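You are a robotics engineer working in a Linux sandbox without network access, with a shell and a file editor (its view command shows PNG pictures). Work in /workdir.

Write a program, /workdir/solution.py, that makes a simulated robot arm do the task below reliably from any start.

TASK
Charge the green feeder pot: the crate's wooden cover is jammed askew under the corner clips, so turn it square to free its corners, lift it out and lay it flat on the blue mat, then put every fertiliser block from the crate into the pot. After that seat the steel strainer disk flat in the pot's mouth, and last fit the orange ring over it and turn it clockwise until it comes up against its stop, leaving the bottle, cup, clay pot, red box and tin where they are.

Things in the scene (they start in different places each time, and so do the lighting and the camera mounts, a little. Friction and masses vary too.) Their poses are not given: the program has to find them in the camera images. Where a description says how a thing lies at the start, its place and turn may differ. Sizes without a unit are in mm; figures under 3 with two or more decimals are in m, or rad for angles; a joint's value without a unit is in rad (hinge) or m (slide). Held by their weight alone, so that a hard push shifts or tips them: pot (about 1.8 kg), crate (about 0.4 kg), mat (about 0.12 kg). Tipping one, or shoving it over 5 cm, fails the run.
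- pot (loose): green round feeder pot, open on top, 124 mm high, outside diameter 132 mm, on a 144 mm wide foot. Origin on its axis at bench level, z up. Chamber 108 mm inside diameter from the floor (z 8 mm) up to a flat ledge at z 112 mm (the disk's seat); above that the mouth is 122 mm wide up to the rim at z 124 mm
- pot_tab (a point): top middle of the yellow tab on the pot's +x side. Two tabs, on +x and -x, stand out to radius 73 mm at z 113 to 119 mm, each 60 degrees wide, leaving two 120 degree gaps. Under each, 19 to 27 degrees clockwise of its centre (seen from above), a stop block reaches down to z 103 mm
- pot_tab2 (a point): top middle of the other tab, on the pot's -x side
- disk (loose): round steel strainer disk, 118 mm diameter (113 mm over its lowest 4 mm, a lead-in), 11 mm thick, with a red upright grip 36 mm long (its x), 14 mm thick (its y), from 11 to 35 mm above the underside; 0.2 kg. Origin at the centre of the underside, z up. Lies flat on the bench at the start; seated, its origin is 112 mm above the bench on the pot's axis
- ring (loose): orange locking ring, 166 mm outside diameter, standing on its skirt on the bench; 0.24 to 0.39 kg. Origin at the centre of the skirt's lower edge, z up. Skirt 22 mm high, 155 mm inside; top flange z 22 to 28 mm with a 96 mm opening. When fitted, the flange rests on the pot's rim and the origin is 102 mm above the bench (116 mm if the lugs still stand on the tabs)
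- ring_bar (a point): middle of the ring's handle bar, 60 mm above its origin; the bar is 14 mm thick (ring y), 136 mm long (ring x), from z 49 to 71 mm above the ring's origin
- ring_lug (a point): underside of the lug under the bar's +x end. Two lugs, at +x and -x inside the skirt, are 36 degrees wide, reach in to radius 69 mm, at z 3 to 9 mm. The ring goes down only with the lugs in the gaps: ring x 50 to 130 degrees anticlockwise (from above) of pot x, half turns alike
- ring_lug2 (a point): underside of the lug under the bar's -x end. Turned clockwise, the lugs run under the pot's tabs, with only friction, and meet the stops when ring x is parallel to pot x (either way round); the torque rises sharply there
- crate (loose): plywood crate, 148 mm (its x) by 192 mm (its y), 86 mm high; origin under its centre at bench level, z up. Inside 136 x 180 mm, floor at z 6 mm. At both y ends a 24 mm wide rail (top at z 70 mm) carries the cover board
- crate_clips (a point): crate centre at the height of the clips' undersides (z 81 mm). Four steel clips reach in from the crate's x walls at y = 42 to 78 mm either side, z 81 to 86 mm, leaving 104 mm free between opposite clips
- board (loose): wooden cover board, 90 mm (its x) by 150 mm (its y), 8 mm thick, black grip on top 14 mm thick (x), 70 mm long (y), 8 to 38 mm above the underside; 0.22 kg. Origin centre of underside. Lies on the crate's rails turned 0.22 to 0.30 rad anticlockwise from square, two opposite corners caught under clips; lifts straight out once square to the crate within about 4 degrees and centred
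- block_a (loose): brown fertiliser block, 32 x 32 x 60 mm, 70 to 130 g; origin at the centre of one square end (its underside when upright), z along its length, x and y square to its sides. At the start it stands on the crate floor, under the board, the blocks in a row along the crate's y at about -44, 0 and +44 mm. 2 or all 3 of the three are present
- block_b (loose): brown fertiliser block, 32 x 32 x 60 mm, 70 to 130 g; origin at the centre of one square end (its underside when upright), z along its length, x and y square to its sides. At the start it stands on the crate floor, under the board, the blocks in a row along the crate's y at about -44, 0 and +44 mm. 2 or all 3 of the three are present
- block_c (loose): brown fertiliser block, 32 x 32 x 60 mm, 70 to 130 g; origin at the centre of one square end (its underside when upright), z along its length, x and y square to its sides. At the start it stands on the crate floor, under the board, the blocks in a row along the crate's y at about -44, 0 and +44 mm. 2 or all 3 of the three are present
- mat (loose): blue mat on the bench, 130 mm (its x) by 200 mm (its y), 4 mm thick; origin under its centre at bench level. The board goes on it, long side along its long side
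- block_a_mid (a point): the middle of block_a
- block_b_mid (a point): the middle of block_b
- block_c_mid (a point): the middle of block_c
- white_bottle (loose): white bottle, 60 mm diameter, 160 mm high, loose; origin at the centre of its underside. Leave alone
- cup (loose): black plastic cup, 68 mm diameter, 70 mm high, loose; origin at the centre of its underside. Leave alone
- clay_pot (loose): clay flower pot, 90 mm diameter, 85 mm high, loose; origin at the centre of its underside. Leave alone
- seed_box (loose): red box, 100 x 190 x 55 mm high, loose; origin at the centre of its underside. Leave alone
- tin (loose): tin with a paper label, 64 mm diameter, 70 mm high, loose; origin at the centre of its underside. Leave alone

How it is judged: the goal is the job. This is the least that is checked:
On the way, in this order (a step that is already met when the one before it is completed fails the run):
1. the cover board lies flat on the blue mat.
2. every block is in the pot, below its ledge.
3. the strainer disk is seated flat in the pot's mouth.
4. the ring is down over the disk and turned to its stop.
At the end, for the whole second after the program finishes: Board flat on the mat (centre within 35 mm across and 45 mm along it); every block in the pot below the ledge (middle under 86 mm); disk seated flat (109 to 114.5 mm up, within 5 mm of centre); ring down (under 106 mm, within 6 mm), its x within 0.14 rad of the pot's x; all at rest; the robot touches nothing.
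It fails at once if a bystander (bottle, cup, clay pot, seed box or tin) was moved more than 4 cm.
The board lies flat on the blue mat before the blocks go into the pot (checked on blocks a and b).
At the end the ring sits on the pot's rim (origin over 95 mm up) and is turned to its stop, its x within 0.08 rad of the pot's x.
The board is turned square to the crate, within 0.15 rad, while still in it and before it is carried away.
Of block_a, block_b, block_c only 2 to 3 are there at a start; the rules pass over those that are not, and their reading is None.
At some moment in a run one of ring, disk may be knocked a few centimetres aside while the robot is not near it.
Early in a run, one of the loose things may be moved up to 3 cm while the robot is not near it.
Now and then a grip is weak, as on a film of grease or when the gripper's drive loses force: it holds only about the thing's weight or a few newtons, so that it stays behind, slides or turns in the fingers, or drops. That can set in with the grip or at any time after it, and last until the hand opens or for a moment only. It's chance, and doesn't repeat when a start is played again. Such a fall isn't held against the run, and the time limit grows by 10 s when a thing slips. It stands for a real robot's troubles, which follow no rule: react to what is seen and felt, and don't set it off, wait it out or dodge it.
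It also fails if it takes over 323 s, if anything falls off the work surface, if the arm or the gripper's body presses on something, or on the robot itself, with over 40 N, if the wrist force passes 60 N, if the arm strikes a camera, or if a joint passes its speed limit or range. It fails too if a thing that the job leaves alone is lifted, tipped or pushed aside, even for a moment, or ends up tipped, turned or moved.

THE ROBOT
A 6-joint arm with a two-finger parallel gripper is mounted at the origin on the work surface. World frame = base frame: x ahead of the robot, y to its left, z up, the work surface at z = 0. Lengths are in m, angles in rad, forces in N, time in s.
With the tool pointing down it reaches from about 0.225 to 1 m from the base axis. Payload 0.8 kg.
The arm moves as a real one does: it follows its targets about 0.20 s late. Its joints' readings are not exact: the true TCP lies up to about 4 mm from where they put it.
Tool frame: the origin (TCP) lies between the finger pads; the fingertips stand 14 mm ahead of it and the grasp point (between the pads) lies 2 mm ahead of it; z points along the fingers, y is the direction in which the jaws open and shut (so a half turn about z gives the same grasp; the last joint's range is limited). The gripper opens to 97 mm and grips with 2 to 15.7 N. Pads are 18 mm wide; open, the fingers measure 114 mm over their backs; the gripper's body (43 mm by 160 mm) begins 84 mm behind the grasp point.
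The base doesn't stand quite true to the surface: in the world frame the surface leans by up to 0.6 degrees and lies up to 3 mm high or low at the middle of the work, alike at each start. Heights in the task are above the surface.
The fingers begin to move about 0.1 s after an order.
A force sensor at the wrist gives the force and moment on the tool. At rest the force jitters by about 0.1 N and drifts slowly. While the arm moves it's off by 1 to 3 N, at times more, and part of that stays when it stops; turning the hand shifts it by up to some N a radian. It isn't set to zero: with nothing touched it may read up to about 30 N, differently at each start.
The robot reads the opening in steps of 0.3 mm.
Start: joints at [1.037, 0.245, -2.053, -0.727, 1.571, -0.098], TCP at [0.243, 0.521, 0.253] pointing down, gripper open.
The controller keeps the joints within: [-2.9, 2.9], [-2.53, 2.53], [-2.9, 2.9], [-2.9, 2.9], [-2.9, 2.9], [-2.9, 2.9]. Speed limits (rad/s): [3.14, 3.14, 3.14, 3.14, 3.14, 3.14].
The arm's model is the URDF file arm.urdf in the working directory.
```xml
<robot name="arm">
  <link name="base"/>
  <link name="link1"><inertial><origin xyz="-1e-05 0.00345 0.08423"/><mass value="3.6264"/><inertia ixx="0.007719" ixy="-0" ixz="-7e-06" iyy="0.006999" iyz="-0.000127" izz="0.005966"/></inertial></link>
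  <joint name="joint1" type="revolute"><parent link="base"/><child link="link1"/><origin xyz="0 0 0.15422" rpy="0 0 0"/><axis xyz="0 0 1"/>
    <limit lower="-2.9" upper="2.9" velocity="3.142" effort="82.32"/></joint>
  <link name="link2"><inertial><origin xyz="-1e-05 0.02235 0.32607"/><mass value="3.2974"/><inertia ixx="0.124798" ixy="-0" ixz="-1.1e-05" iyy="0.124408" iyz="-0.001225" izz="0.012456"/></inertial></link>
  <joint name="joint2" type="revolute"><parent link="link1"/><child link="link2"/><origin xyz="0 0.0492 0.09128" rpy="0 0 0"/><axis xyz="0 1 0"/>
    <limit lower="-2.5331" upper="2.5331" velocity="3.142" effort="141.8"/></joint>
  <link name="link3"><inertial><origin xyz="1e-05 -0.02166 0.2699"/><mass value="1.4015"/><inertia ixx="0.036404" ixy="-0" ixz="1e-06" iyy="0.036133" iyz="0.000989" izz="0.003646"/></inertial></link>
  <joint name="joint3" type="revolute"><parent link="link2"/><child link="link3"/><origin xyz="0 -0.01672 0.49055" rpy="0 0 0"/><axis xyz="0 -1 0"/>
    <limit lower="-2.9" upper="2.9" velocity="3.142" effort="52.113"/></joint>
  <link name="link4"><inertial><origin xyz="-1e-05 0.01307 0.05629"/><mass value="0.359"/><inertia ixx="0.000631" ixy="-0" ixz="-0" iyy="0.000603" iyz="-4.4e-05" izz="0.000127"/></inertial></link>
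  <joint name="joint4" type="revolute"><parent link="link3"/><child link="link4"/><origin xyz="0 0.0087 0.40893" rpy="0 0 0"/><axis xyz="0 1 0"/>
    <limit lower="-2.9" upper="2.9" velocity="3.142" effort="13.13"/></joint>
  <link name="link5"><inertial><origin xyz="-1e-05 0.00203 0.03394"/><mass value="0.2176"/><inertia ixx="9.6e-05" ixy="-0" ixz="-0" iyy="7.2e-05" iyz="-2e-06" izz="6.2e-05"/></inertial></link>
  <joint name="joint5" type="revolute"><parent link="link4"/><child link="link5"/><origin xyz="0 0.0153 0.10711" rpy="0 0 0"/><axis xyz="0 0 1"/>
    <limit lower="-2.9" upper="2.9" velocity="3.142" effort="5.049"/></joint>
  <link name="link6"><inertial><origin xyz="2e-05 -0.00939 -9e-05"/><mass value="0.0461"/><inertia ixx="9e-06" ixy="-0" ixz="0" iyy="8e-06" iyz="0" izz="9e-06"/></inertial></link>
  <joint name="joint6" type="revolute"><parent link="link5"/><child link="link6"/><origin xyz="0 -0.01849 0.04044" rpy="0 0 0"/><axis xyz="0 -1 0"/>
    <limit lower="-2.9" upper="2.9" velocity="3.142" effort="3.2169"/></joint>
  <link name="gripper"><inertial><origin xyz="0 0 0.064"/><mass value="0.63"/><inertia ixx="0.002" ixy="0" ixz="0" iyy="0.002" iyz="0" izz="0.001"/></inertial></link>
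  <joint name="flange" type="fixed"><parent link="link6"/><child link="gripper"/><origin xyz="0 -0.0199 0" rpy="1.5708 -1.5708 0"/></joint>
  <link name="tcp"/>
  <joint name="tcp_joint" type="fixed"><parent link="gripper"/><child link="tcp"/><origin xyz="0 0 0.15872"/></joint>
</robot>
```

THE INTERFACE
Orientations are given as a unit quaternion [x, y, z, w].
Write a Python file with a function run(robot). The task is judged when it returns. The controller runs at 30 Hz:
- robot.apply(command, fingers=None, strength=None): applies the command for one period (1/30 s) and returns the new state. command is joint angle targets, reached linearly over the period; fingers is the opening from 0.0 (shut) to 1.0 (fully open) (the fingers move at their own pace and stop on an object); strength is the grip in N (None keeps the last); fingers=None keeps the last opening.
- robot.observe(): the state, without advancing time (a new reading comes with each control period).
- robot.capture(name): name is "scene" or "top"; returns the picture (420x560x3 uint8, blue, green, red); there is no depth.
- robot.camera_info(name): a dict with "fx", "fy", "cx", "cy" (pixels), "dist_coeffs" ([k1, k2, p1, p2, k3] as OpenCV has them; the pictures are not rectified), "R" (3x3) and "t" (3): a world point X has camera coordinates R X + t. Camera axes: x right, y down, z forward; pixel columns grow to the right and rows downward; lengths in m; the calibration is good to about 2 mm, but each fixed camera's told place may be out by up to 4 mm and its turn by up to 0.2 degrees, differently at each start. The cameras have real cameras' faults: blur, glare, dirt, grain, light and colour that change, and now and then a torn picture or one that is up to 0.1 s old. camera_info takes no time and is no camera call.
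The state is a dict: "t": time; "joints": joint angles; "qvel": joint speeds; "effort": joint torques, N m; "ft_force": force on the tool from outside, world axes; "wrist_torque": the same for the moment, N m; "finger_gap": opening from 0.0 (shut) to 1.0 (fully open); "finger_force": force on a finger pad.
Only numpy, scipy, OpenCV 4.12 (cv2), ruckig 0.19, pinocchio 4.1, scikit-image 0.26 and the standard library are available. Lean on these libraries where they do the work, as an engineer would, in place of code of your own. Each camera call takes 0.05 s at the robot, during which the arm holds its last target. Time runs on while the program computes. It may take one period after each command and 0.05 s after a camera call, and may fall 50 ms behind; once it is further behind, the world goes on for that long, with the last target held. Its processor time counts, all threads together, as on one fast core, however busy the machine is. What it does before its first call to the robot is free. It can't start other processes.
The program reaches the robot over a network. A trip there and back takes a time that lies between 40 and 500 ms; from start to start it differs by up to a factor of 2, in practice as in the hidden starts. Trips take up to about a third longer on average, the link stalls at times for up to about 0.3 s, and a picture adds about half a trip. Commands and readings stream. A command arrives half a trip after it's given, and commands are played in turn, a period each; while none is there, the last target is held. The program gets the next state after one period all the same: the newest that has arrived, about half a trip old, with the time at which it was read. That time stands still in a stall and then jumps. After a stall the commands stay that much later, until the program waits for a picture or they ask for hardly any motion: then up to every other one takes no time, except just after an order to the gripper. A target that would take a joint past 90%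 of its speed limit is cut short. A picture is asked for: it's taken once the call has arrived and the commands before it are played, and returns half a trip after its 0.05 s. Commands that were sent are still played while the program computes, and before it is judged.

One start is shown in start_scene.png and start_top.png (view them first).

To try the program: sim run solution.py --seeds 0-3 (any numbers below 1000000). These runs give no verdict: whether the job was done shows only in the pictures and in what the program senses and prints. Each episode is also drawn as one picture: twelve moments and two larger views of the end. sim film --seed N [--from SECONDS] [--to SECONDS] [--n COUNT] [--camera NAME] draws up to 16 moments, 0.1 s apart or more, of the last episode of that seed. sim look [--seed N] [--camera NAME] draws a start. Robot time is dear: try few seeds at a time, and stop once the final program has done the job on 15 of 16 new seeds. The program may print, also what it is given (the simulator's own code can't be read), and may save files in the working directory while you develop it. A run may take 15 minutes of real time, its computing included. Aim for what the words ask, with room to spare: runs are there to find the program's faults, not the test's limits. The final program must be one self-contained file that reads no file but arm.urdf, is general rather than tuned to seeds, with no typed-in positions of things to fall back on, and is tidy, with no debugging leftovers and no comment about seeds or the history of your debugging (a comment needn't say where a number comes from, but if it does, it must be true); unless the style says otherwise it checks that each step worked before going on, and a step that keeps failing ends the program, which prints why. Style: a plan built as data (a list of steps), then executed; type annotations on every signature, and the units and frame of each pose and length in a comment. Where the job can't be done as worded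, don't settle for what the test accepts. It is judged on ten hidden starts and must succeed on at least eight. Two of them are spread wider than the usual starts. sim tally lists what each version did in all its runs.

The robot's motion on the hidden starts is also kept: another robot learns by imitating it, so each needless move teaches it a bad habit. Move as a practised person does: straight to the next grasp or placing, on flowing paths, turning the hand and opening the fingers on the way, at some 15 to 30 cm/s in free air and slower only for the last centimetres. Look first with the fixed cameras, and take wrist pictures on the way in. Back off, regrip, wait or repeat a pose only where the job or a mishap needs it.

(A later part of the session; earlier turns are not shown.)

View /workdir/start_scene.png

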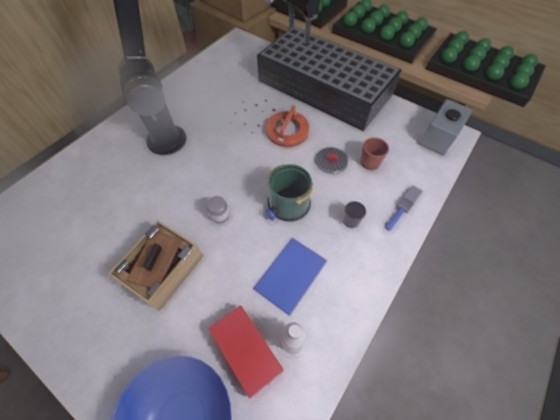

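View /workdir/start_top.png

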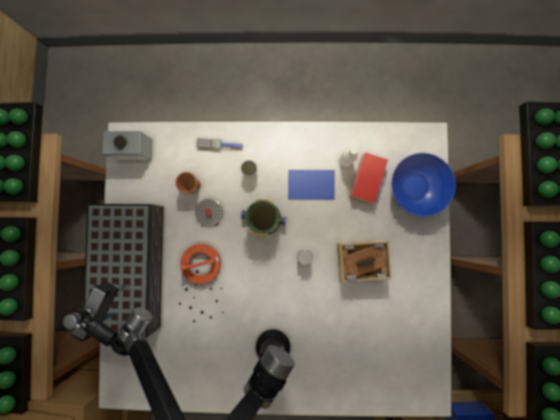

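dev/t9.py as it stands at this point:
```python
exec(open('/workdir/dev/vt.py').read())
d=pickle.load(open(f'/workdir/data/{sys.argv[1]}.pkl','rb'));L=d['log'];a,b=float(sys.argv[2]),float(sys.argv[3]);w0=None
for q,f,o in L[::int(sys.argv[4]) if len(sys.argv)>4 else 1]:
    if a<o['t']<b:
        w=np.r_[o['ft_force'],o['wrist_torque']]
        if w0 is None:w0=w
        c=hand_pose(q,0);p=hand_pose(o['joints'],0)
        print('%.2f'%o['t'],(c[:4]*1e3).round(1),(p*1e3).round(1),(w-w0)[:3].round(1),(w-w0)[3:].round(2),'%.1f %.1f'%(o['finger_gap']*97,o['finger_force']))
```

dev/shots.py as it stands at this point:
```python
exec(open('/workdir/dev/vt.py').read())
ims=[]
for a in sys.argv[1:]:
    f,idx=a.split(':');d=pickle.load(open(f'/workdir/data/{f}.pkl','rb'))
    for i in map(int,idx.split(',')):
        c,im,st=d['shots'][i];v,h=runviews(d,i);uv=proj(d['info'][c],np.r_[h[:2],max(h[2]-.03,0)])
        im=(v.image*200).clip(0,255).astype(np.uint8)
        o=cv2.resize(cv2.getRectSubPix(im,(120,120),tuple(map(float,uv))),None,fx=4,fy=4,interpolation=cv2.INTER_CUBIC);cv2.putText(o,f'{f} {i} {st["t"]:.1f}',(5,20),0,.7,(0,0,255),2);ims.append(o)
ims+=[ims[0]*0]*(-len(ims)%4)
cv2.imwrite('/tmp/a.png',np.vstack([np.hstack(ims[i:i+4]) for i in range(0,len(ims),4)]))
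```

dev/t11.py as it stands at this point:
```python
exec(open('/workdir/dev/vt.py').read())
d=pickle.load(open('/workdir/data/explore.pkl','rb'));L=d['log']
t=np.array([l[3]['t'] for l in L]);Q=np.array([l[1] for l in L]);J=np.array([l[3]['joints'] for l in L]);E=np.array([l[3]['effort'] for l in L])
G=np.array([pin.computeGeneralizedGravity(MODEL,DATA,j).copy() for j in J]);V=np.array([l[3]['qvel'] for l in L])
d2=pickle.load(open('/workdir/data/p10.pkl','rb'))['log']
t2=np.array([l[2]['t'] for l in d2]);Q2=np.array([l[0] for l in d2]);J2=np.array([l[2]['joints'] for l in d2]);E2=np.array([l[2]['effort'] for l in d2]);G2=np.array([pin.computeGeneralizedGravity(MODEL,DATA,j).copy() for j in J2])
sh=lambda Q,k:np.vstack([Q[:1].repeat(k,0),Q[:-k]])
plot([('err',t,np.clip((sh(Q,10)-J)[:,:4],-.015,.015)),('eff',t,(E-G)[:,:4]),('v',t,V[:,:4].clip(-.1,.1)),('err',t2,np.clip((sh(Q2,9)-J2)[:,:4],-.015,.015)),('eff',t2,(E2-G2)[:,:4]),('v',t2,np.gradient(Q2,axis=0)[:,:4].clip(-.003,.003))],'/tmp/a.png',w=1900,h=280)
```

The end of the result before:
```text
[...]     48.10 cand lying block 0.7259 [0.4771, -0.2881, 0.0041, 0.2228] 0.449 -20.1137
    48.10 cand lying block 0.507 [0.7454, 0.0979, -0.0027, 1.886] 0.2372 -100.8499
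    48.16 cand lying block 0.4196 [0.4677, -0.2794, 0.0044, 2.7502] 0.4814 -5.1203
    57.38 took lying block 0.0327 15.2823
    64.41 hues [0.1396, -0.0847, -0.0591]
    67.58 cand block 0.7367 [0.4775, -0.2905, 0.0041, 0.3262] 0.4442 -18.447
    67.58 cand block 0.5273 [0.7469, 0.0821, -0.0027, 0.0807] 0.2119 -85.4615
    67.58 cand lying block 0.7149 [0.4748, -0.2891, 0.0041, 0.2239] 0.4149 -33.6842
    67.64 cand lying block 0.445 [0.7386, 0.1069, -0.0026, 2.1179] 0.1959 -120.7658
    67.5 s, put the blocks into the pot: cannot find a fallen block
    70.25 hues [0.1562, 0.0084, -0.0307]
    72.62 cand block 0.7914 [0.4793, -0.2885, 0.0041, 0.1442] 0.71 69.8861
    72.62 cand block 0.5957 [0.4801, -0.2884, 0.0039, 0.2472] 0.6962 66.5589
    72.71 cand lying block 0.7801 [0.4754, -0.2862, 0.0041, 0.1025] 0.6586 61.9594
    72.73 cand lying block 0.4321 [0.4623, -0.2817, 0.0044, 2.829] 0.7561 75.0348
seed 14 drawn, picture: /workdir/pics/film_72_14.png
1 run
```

```bash
cd /workdir; cat /tmp/g.txt | tail -8; ls -la data/g14.pkl data/r_*; sim film --seed 14 --from 15 --to 76.4 --n 16 --camera scene
```

```text
    72.54 hand [-1.3847, 1.8116] 9.3881
    72.62 cand block 0.7914 [0.4793, -0.2885, 0.0041, 0.1442] 0.71 69.8861
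    72.62 cand block 0.5957 [0.4801, -0.2884, 0.0039, 0.2472] 0.6962 66.5589
    72.71 cand lying block 0.7801 [0.4754, -0.2862, 0.0041, 0.1025] 0.6586 61.9594
    72.73 cand lying block 0.4321 [0.4623, -0.2817, 0.0044, 2.829] 0.7561 75.0348
    saved 385552
seed 14 drawn, picture: /workdir/pics/film_72_14.png
1 run
-rw-r--r-- 1 agent agent 23543142 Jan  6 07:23 data/g14.pkl
picture: /workdir/pics/part_5_14.png
ls: cannot access 'data/r_*': No such file or directory
```

```bash
cd /workdir; cat > dev/t28.py <<'E'
exec(open('/workdir/dev/vt.py').read())
d=pickle.load(open(f'/workdir/data/{sys.argv[1]}.pkl','rb'));c0=np.array(eval(sys.argv[2]));ts=eval(sys.argv[3]);cols=[]
for t in ts:
    i=min(range(1,len(d['shots']),2),key=lambda i:abs(d['shots'][i][2]['t']-t));col=[]
    for k in(i-1,i):
        c,im,st=d['shots'][k];v,h=runviews(d,k);im=(v.image*200).clip(0,255).astype(np.uint8)
        o=cv2.resize(cv2.getRectSubPix(im,(100,100),tuple(map(float,proj(d['info'][c],c0)))),None,fx=3.2,fy=3.2,interpolation=cv2.INTER_CUBIC);cv2.putText(o,f'{st["t"]:.1f}',(5,20),0,.7,(0,0,255),2);col.append(o)
    cols.append(np.vstack(col))
cv2.imwrite('/tmp/a.png',np.hstack(cols))
E
python dev/t28.py g14 "(.52,-.32,.05)" "(11.8,20.1,29.3,45.3,72.5)"; python dev/t9.py g14 73.5 76.5 4
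```

View /tmp/a.png

View /workdir/pics/part_5_14.png

```text
73.52 [393.8 113.5 209.4 411.2] [376.9 207.8 214.7 580.1  -1.6   4.2] [0. 0. 0.] [0. 0. 0.] 52.1 0.0
73.65 [401.4  77.1 206.9 345.4] [384.7 172.4 212.5 516.5  -1.4   4.7] [ 0.1 -0.5  0.6] [-0.02  0.01 -0.  ] 52.1 0.0
73.78 [409.1  40.7 204.4 279.6] [392.4 136.6 210.1 451.8  -1.1   5.3] [-0.6  0.5 -0. ] [-0.03  0.02 -0.01] 52.1 0.0
73.92 [416.7   4.3 201.9 213.8] [399.9 101.4 208.1 388.3  -0.5   5. ] [-1.  -0.3 -0.6] [-0.    0.    0.01] 52.1 0.0
74.06 [424.3 -32.  199.4 148. ] [408.3  63.  208.2 319.1   0.   -1. ] [0.8 0.3 0.2] [-0.01  0.02  0.01] 52.1 0.0
74.18 [432.  -68.4 197.   82.2] [413.1  29.1 204.8 257.5   0.2   2.3] [0.3 0.4 1. ] [-0.02  0.   -0.  ] 52.1 0.0
74.33 [ 439.6 -104.8  194.5   16.4] [418.6  -9.  200.2 187.4   1.3   8.4] [0.3 0.9 0.1] [-0.01  0.01 -0.01] 52.1 0.0
74.45 [ 447.2 -141.2  192.   -49.4] [426.1 -42.9 198.1 125.6   2.    8.6] [ 0.6 -0.5  0.2] [-0.02  0.02 -0.01] 52.1 0.0
74.58 [ 454.8 -177.6  189.5 -115.2] [433.9 -79.  195.6  59.7   2.9   9.1] [-0.3  1.2 -0.2] [-0.02  0.03 -0.01] 52.1 0.0
74.72 [ 462.5 -214.   187.  -181. ] [ 441.8 -115.1  193.3   -6.3    3.7    9.2] [0.4 0.3 0.1] [-0.02  0.01  0.  ] 52.1 0.0
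74.86 [ 470.  -250.   184.3 -246.1] [ 450.7 -153.9  191.2  -74.8    3.     6.3] [-0.9 -0.5 -0.8] [-0.03  0.01  0.01] 52.1 0.0
74.99 [ 475.8 -277.4  177.9 -295.7] [ 458.5 -190.2  188.8 -138.7    3.1    7. ] [-0.7  0.9  0. ] [-0.03  0.02  0.01] 52.1 0.0
75.12 [ 477.7 -286.4  163.2 -311.9] [ 465.8 -224.1  186.4 -200.     3.3    7.4] [-1.   0.3  1.1] [-0.03  0.03  0.03] 52.1 0.0
75.25 [ 477.9 -286.8  144.8 -312.6] [ 472.7 -256.3  182.2 -257.3    2.7    7. ] [-0.1 -0.1 -0.2] [-0.08  0.02  0.01] 52.1 0.0
75.39 [ 478.  -286.9  126.2 -312.6] [ 476.4 -276.8  170.7 -294.2    3.9    8.6] [-0. -1.  0.] [-0.06  0.01  0.02] 52.1 0.0
75.52 [ 478.1 -286.9  107.6 -312.6] [ 478.1 -283.9  155.8 -306.3    3.7    8.1] [-0.1 -0.5 -0.8] [-0.02  0.04  0.02] 52.1 0.0
75.65 [ 478.2 -286.9   90.9 -312.6] [ 481.6 -288.   140.1 -309.7   -0.1    2.9] [ 0.3 -0.2 -0.2] [-0.03  0.02  0.02] 52.1 0.0
75.78 [ 478.2 -286.9   80.6 -312.6] [ 482.  -288.7  122.9 -310.4   -0.3    2.8] [-1.   0.3 -0.1] [-0.02  0.03  0.03] 52.1 0.0
75.92 [ 478.1 -286.9   74.7 -312.6] [ 482.  -288.7  103.7 -310.6    0.4    3.6] [-0.7  0.2 -0. ] [-0.04  0.02  0.03] 52.1 0.0
76.05 [ 478.1 -286.9   69.2 -312.6] [ 481.1 -288.2   89.1 -311.     1.7    5.3] [0.1 0.2 0.1] [-0.02  0.03  0.01] 52.1 0.0
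76.18 [ 478.1 -286.9   64.5 -312.6] [ 479.8 -287.6   80.1 -311.4    2.7    5.6] [-11.4   5.7  26.9] [1.88 1.8  0.34] 52.1 14.2
76.33 [ 478.  -286.9   62.5 -312.6] [ 483.5 -289.2   79.9 -311.    -5.   -11.8] [-14.6  10.3  49.5] [3.35 2.3  0.48] 52.1 24.5
```

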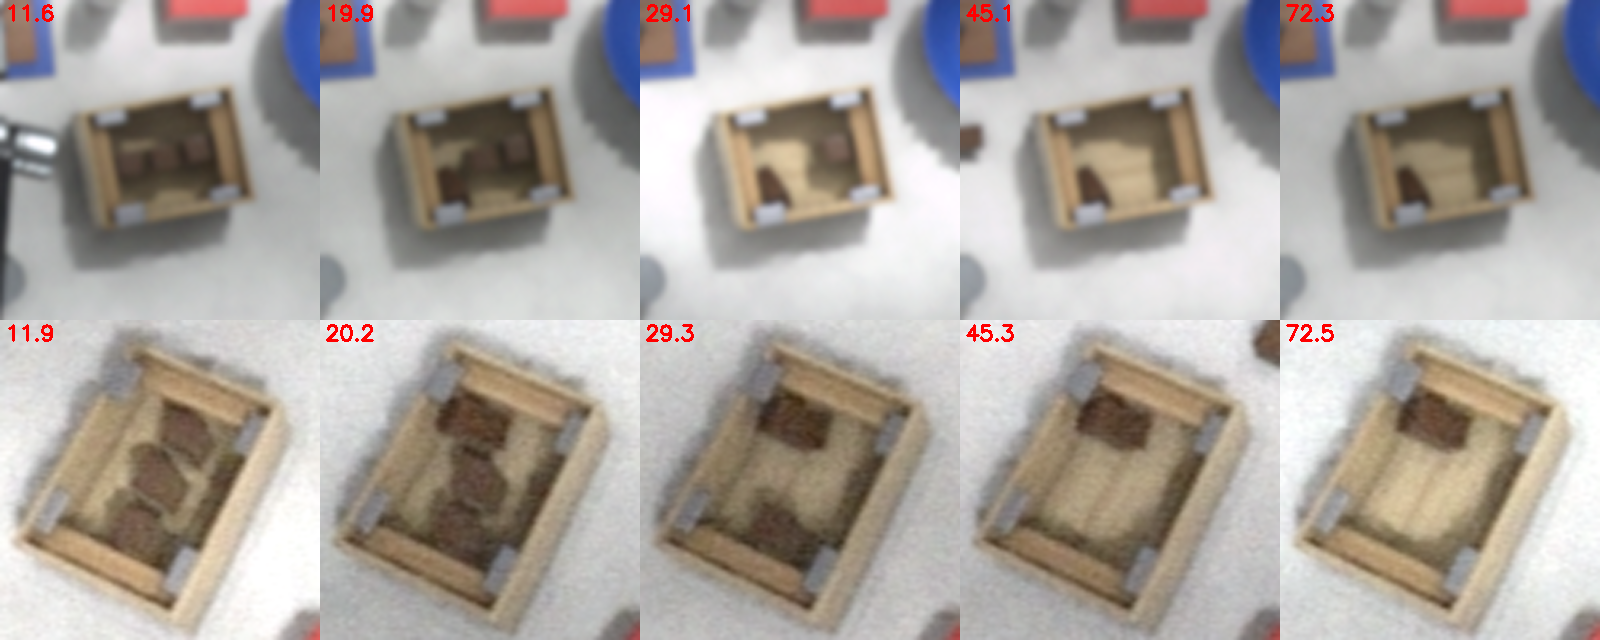

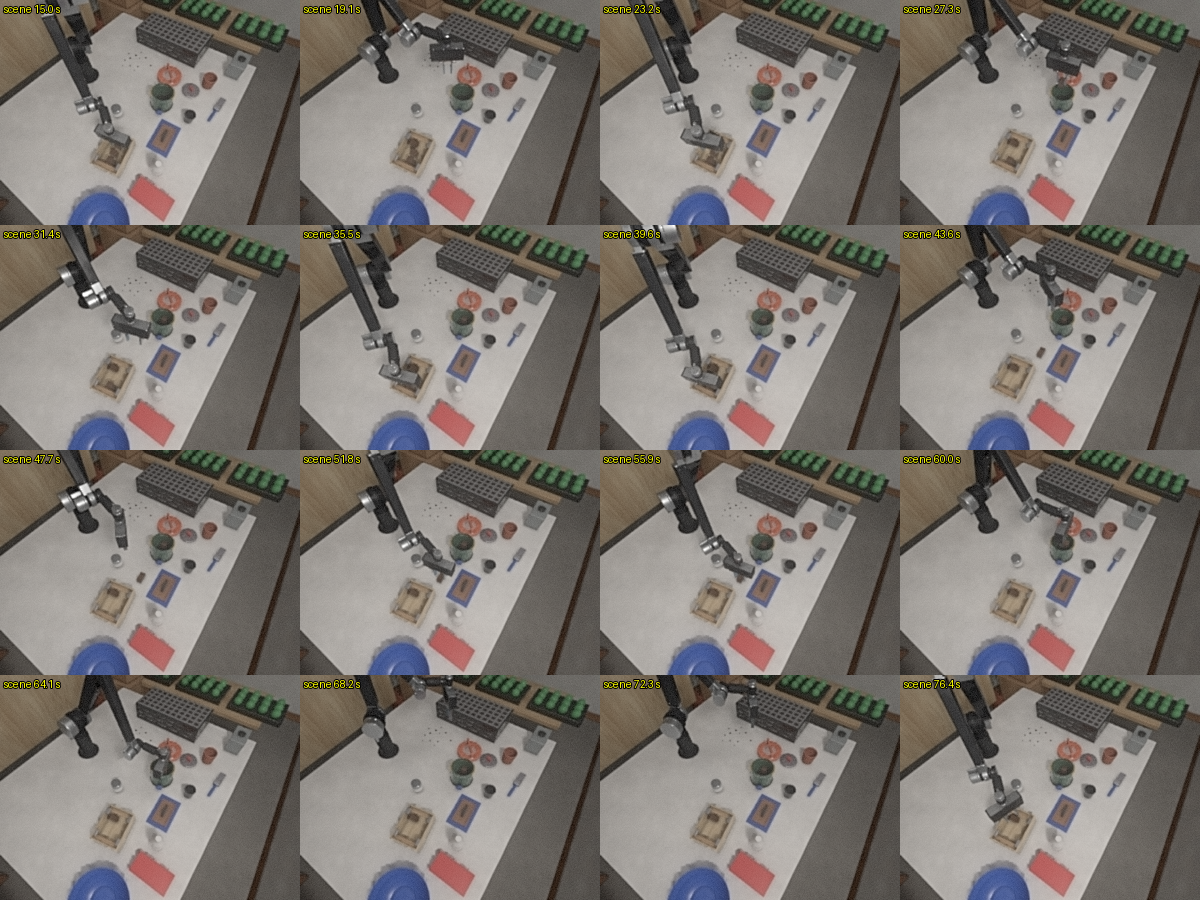

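```bash
cd /workdir; grep -n -A5 'def hue' dev/p2_vision.py; cat > dev/t29.py <<'E'
exec(open('/workdir/dev/vt.py').read())
sc,h=replay('g14',200);sc.things['board'].pose=np.array([0.6856, -0.0928, 0.0011, 0.0929, 0.004, 0.0085]);E=sc.hist[4][1];cols=[]
DBG=lambda *a:print(*a[1:]) if a[1]=='cand' else 0
for t in (20.2,29.3,45.3,67.5,72.5):
    sc.views=min(sc.hist,key=lambda x:abs(x[0]['t']-t))[1];sc.refresh('crate');col=[]
    for i in (0,1):
        e=block_evidence(sc,i,E[i],.43,[]);uv=tuple(map(float,sc.views[i].camera.project(sc['crate'][:3]+[0,0,.05])))
        col.append(cv2.resize(cv2.getRectSubPix(e,(90,90),uv),None,fx=3.5,fy=3.5,interpolation=cv2.INTER_NEAREST)*255)
    cols.append(np.vstack(col));print(t,[(b.name,relative(sc['crate'],b.pose)[:4]) for b in loose_blocks(sc,E,.43,[],sc['crate'])])
cv2.imwrite('/tmp/a.png',np.hstack(cols))
E
python dev/t29.py
```

View /tmp/a.png

```text
97:def hue(colours: Array) -> Array:
98-    """Hue (rad) from 0 for yellow to a quarter turn for red."""
99-    return np.arctan2(colours[..., 2] - colours[..., 1], colours[..., 1] - colours[..., 0])
100-
101-
102-def tint(colours: Array) -> Array:
cand block 0.7933715581893921 [ 0.4761 -0.2903  0.0041  0.1831] 0.642468747467529 47.73880183572254
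cand block 0.7808501720428467 [ 0.5203 -0.327   0.0036 -0.1769] 0.5212420163562372 7.541980109755343
cand block 0.7630382180213928 [ 0.5329 -0.3693  0.0033 -0.1503] 0.668049447483087 56.76431041580048
cand block 0.4973392188549042 [ 0.5086 -0.2999  0.0039  0.0946] 0.364836651020205 -45.433508836396015
cand block 0.4157901406288147 [ 0.5591 -0.3792  0.003  -0.0822] 0.464703714669208 -6.749004574198764
cand lying block 0.7488620281219482 [ 0.4728 -0.2895  0.0041 -0.0861] 0.6313887214104745 50.41472237020312
cand lying block 0.7163470983505249 [ 0.5239 -0.3515  0.0034  1.956 ] 0.6229867640170603 60.871795044044575
cand lying block 0.6765238046646118 [ 0.516  -0.3383  0.0036  1.8619] 0.5697700298454198 34.32225359868073
cand lying block 0.4672820568084717 [ 0.4568 -0.2864  0.0044 -0.0694] 0.5975859332245335 31.414039426007065
cand lying block 0.42452138662338257 [ 0.5503 -0.3721  0.003  -0.2086] 0.5319841482781691 12.042316806645545
20.2 [('lying block', array([-0.0038, -0.0258,  0.006 ,  1.7665])), ('lying block', array([-0.0424,  0.0446,  0.006 , -0.2755]))]
cand block 0.8107733726501465 [ 0.5329 -0.3708  0.0033 -0.0674] 0.5345976602089586 11.990568276694432
cand block 0.7554786205291748 [ 0.4737 -0.2895  0.0041  0.1022] 0.5945223652275093 30.58624019853704
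cand lying block 0.7569520473480225 [ 0.4696 -0.2898  0.0041  0.174 ] 0.5651384211128163 25.389123019355623
cand lying block 0.6866989135742188 [ 0.5315 -0.3846  0.0033  1.6453] 0.5404655157239965 12.488294646567198
cand lying block 0.4976247251033783 [ 0.4668 -0.2901  0.0044  3.1588] 0.5826404271747162 30.58627245081493
29.3 [('lying block', array([-0.0486,  0.0451,  0.0062,  2.9714])), ('lying block', array([-0.0027, -0.0599,  0.006 ,  1.4578]))]
cand block 0.7775501012802124 [ 0.5476 -0.1251 -0.0019  0.2584] 0.805993063181628 91.89541424766915
cand block 0.7647565007209778 [ 0.4741 -0.2894  0.0041  0.4982] 0.6196005586229925 39.617572195814944
cand block 0.6743147969245911 [ 0.5548 -0.1358 -0.002   0.0769] 0.6593186758804892 49.52624783584116
cand block 0.5922869443893433 [ 0.4969 -0.2849  0.0039  0.2161] 0.38964923666369544 -36.119663903770146
cand block 0.47223326563835144 [ 0.5942 -0.3857  0.0029  0.3133] 0.3349382606542258 -5.076875575904651
cand lying block 0.852226972579956 [ 0.5463 -0.1267 -0.0019  1.7359] 0.7259653384575286 90.54488105008204
cand lying block 0.7571067810058594 [ 0.4752 -0.2861  0.0041  0.3641] 0.5692743088950595 28.179907836779563
cand lying block 0.45934605598449707 [ 0.4474 -0.2858 -0.0016 -0.0458] 0.535675173571349 11.047829018772973
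45.3 [('block', array([0.0615, 0.1919, 0.    , 0.0704])), ('block', array([-0.0414,  0.0442,  0.006 ,  0.3102]))]
cand block 0.7345930337905884 [ 0.477  -0.2903  0.0041  0.3493] 0.46894940892204096 -9.944477231112302
cand block 0.4810532331466675 [ 0.5923 -0.3702  0.0029  0.0128] 0.24155338458187942 -17.027043304932494
cand lying block 0.7298446893692017 [ 0.4736 -0.2894  0.0041  0.2055] 0.4409422721248131 -22.971203341149135
cand lying block 0.40876680612564087 [ 0.4546 -0.304   0.0042  0.8627] 0.3039846431972322 -80.012196880125
67.5 []
cand block 0.7864494323730469 [ 0.4775 -0.288   0.0041  0.2001] 0.7400824127411268 79.48782700401478
cand block 0.5827545523643494 [ 0.4806 -0.2884  0.0039  0.2564] 0.7140399128263214 72.55409437219049
cand block 0.5332279205322266 [ 0.4787 -0.2872  0.0043  0.0336] 0.7527035350165542 81.55084005075219
cand lying block 0.7859065532684326 [ 0.4756 -0.2859  0.0041  0.1086] 0.6779768065323437 69.71289468608876
cand lying block 0.4668292999267578 [ 0.465  -0.2825  0.0044  2.9287] 0.7698872444088269 85.49334758615899
cand lying block 0.4249640107154846 [ 0.4578 -0.2966  0.0042  0.4883] 0.49337500225549336 -2.1855731310515694
72.5 [('lying block', array([-0.0491,  0.0527,  0.0062,  2.7421]))]
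[ WARN:0@4.502] global loadsave.cpp:1063 imwrite_ Unsupported depth image for selected encoder is fallbacked to CV_8U.
```

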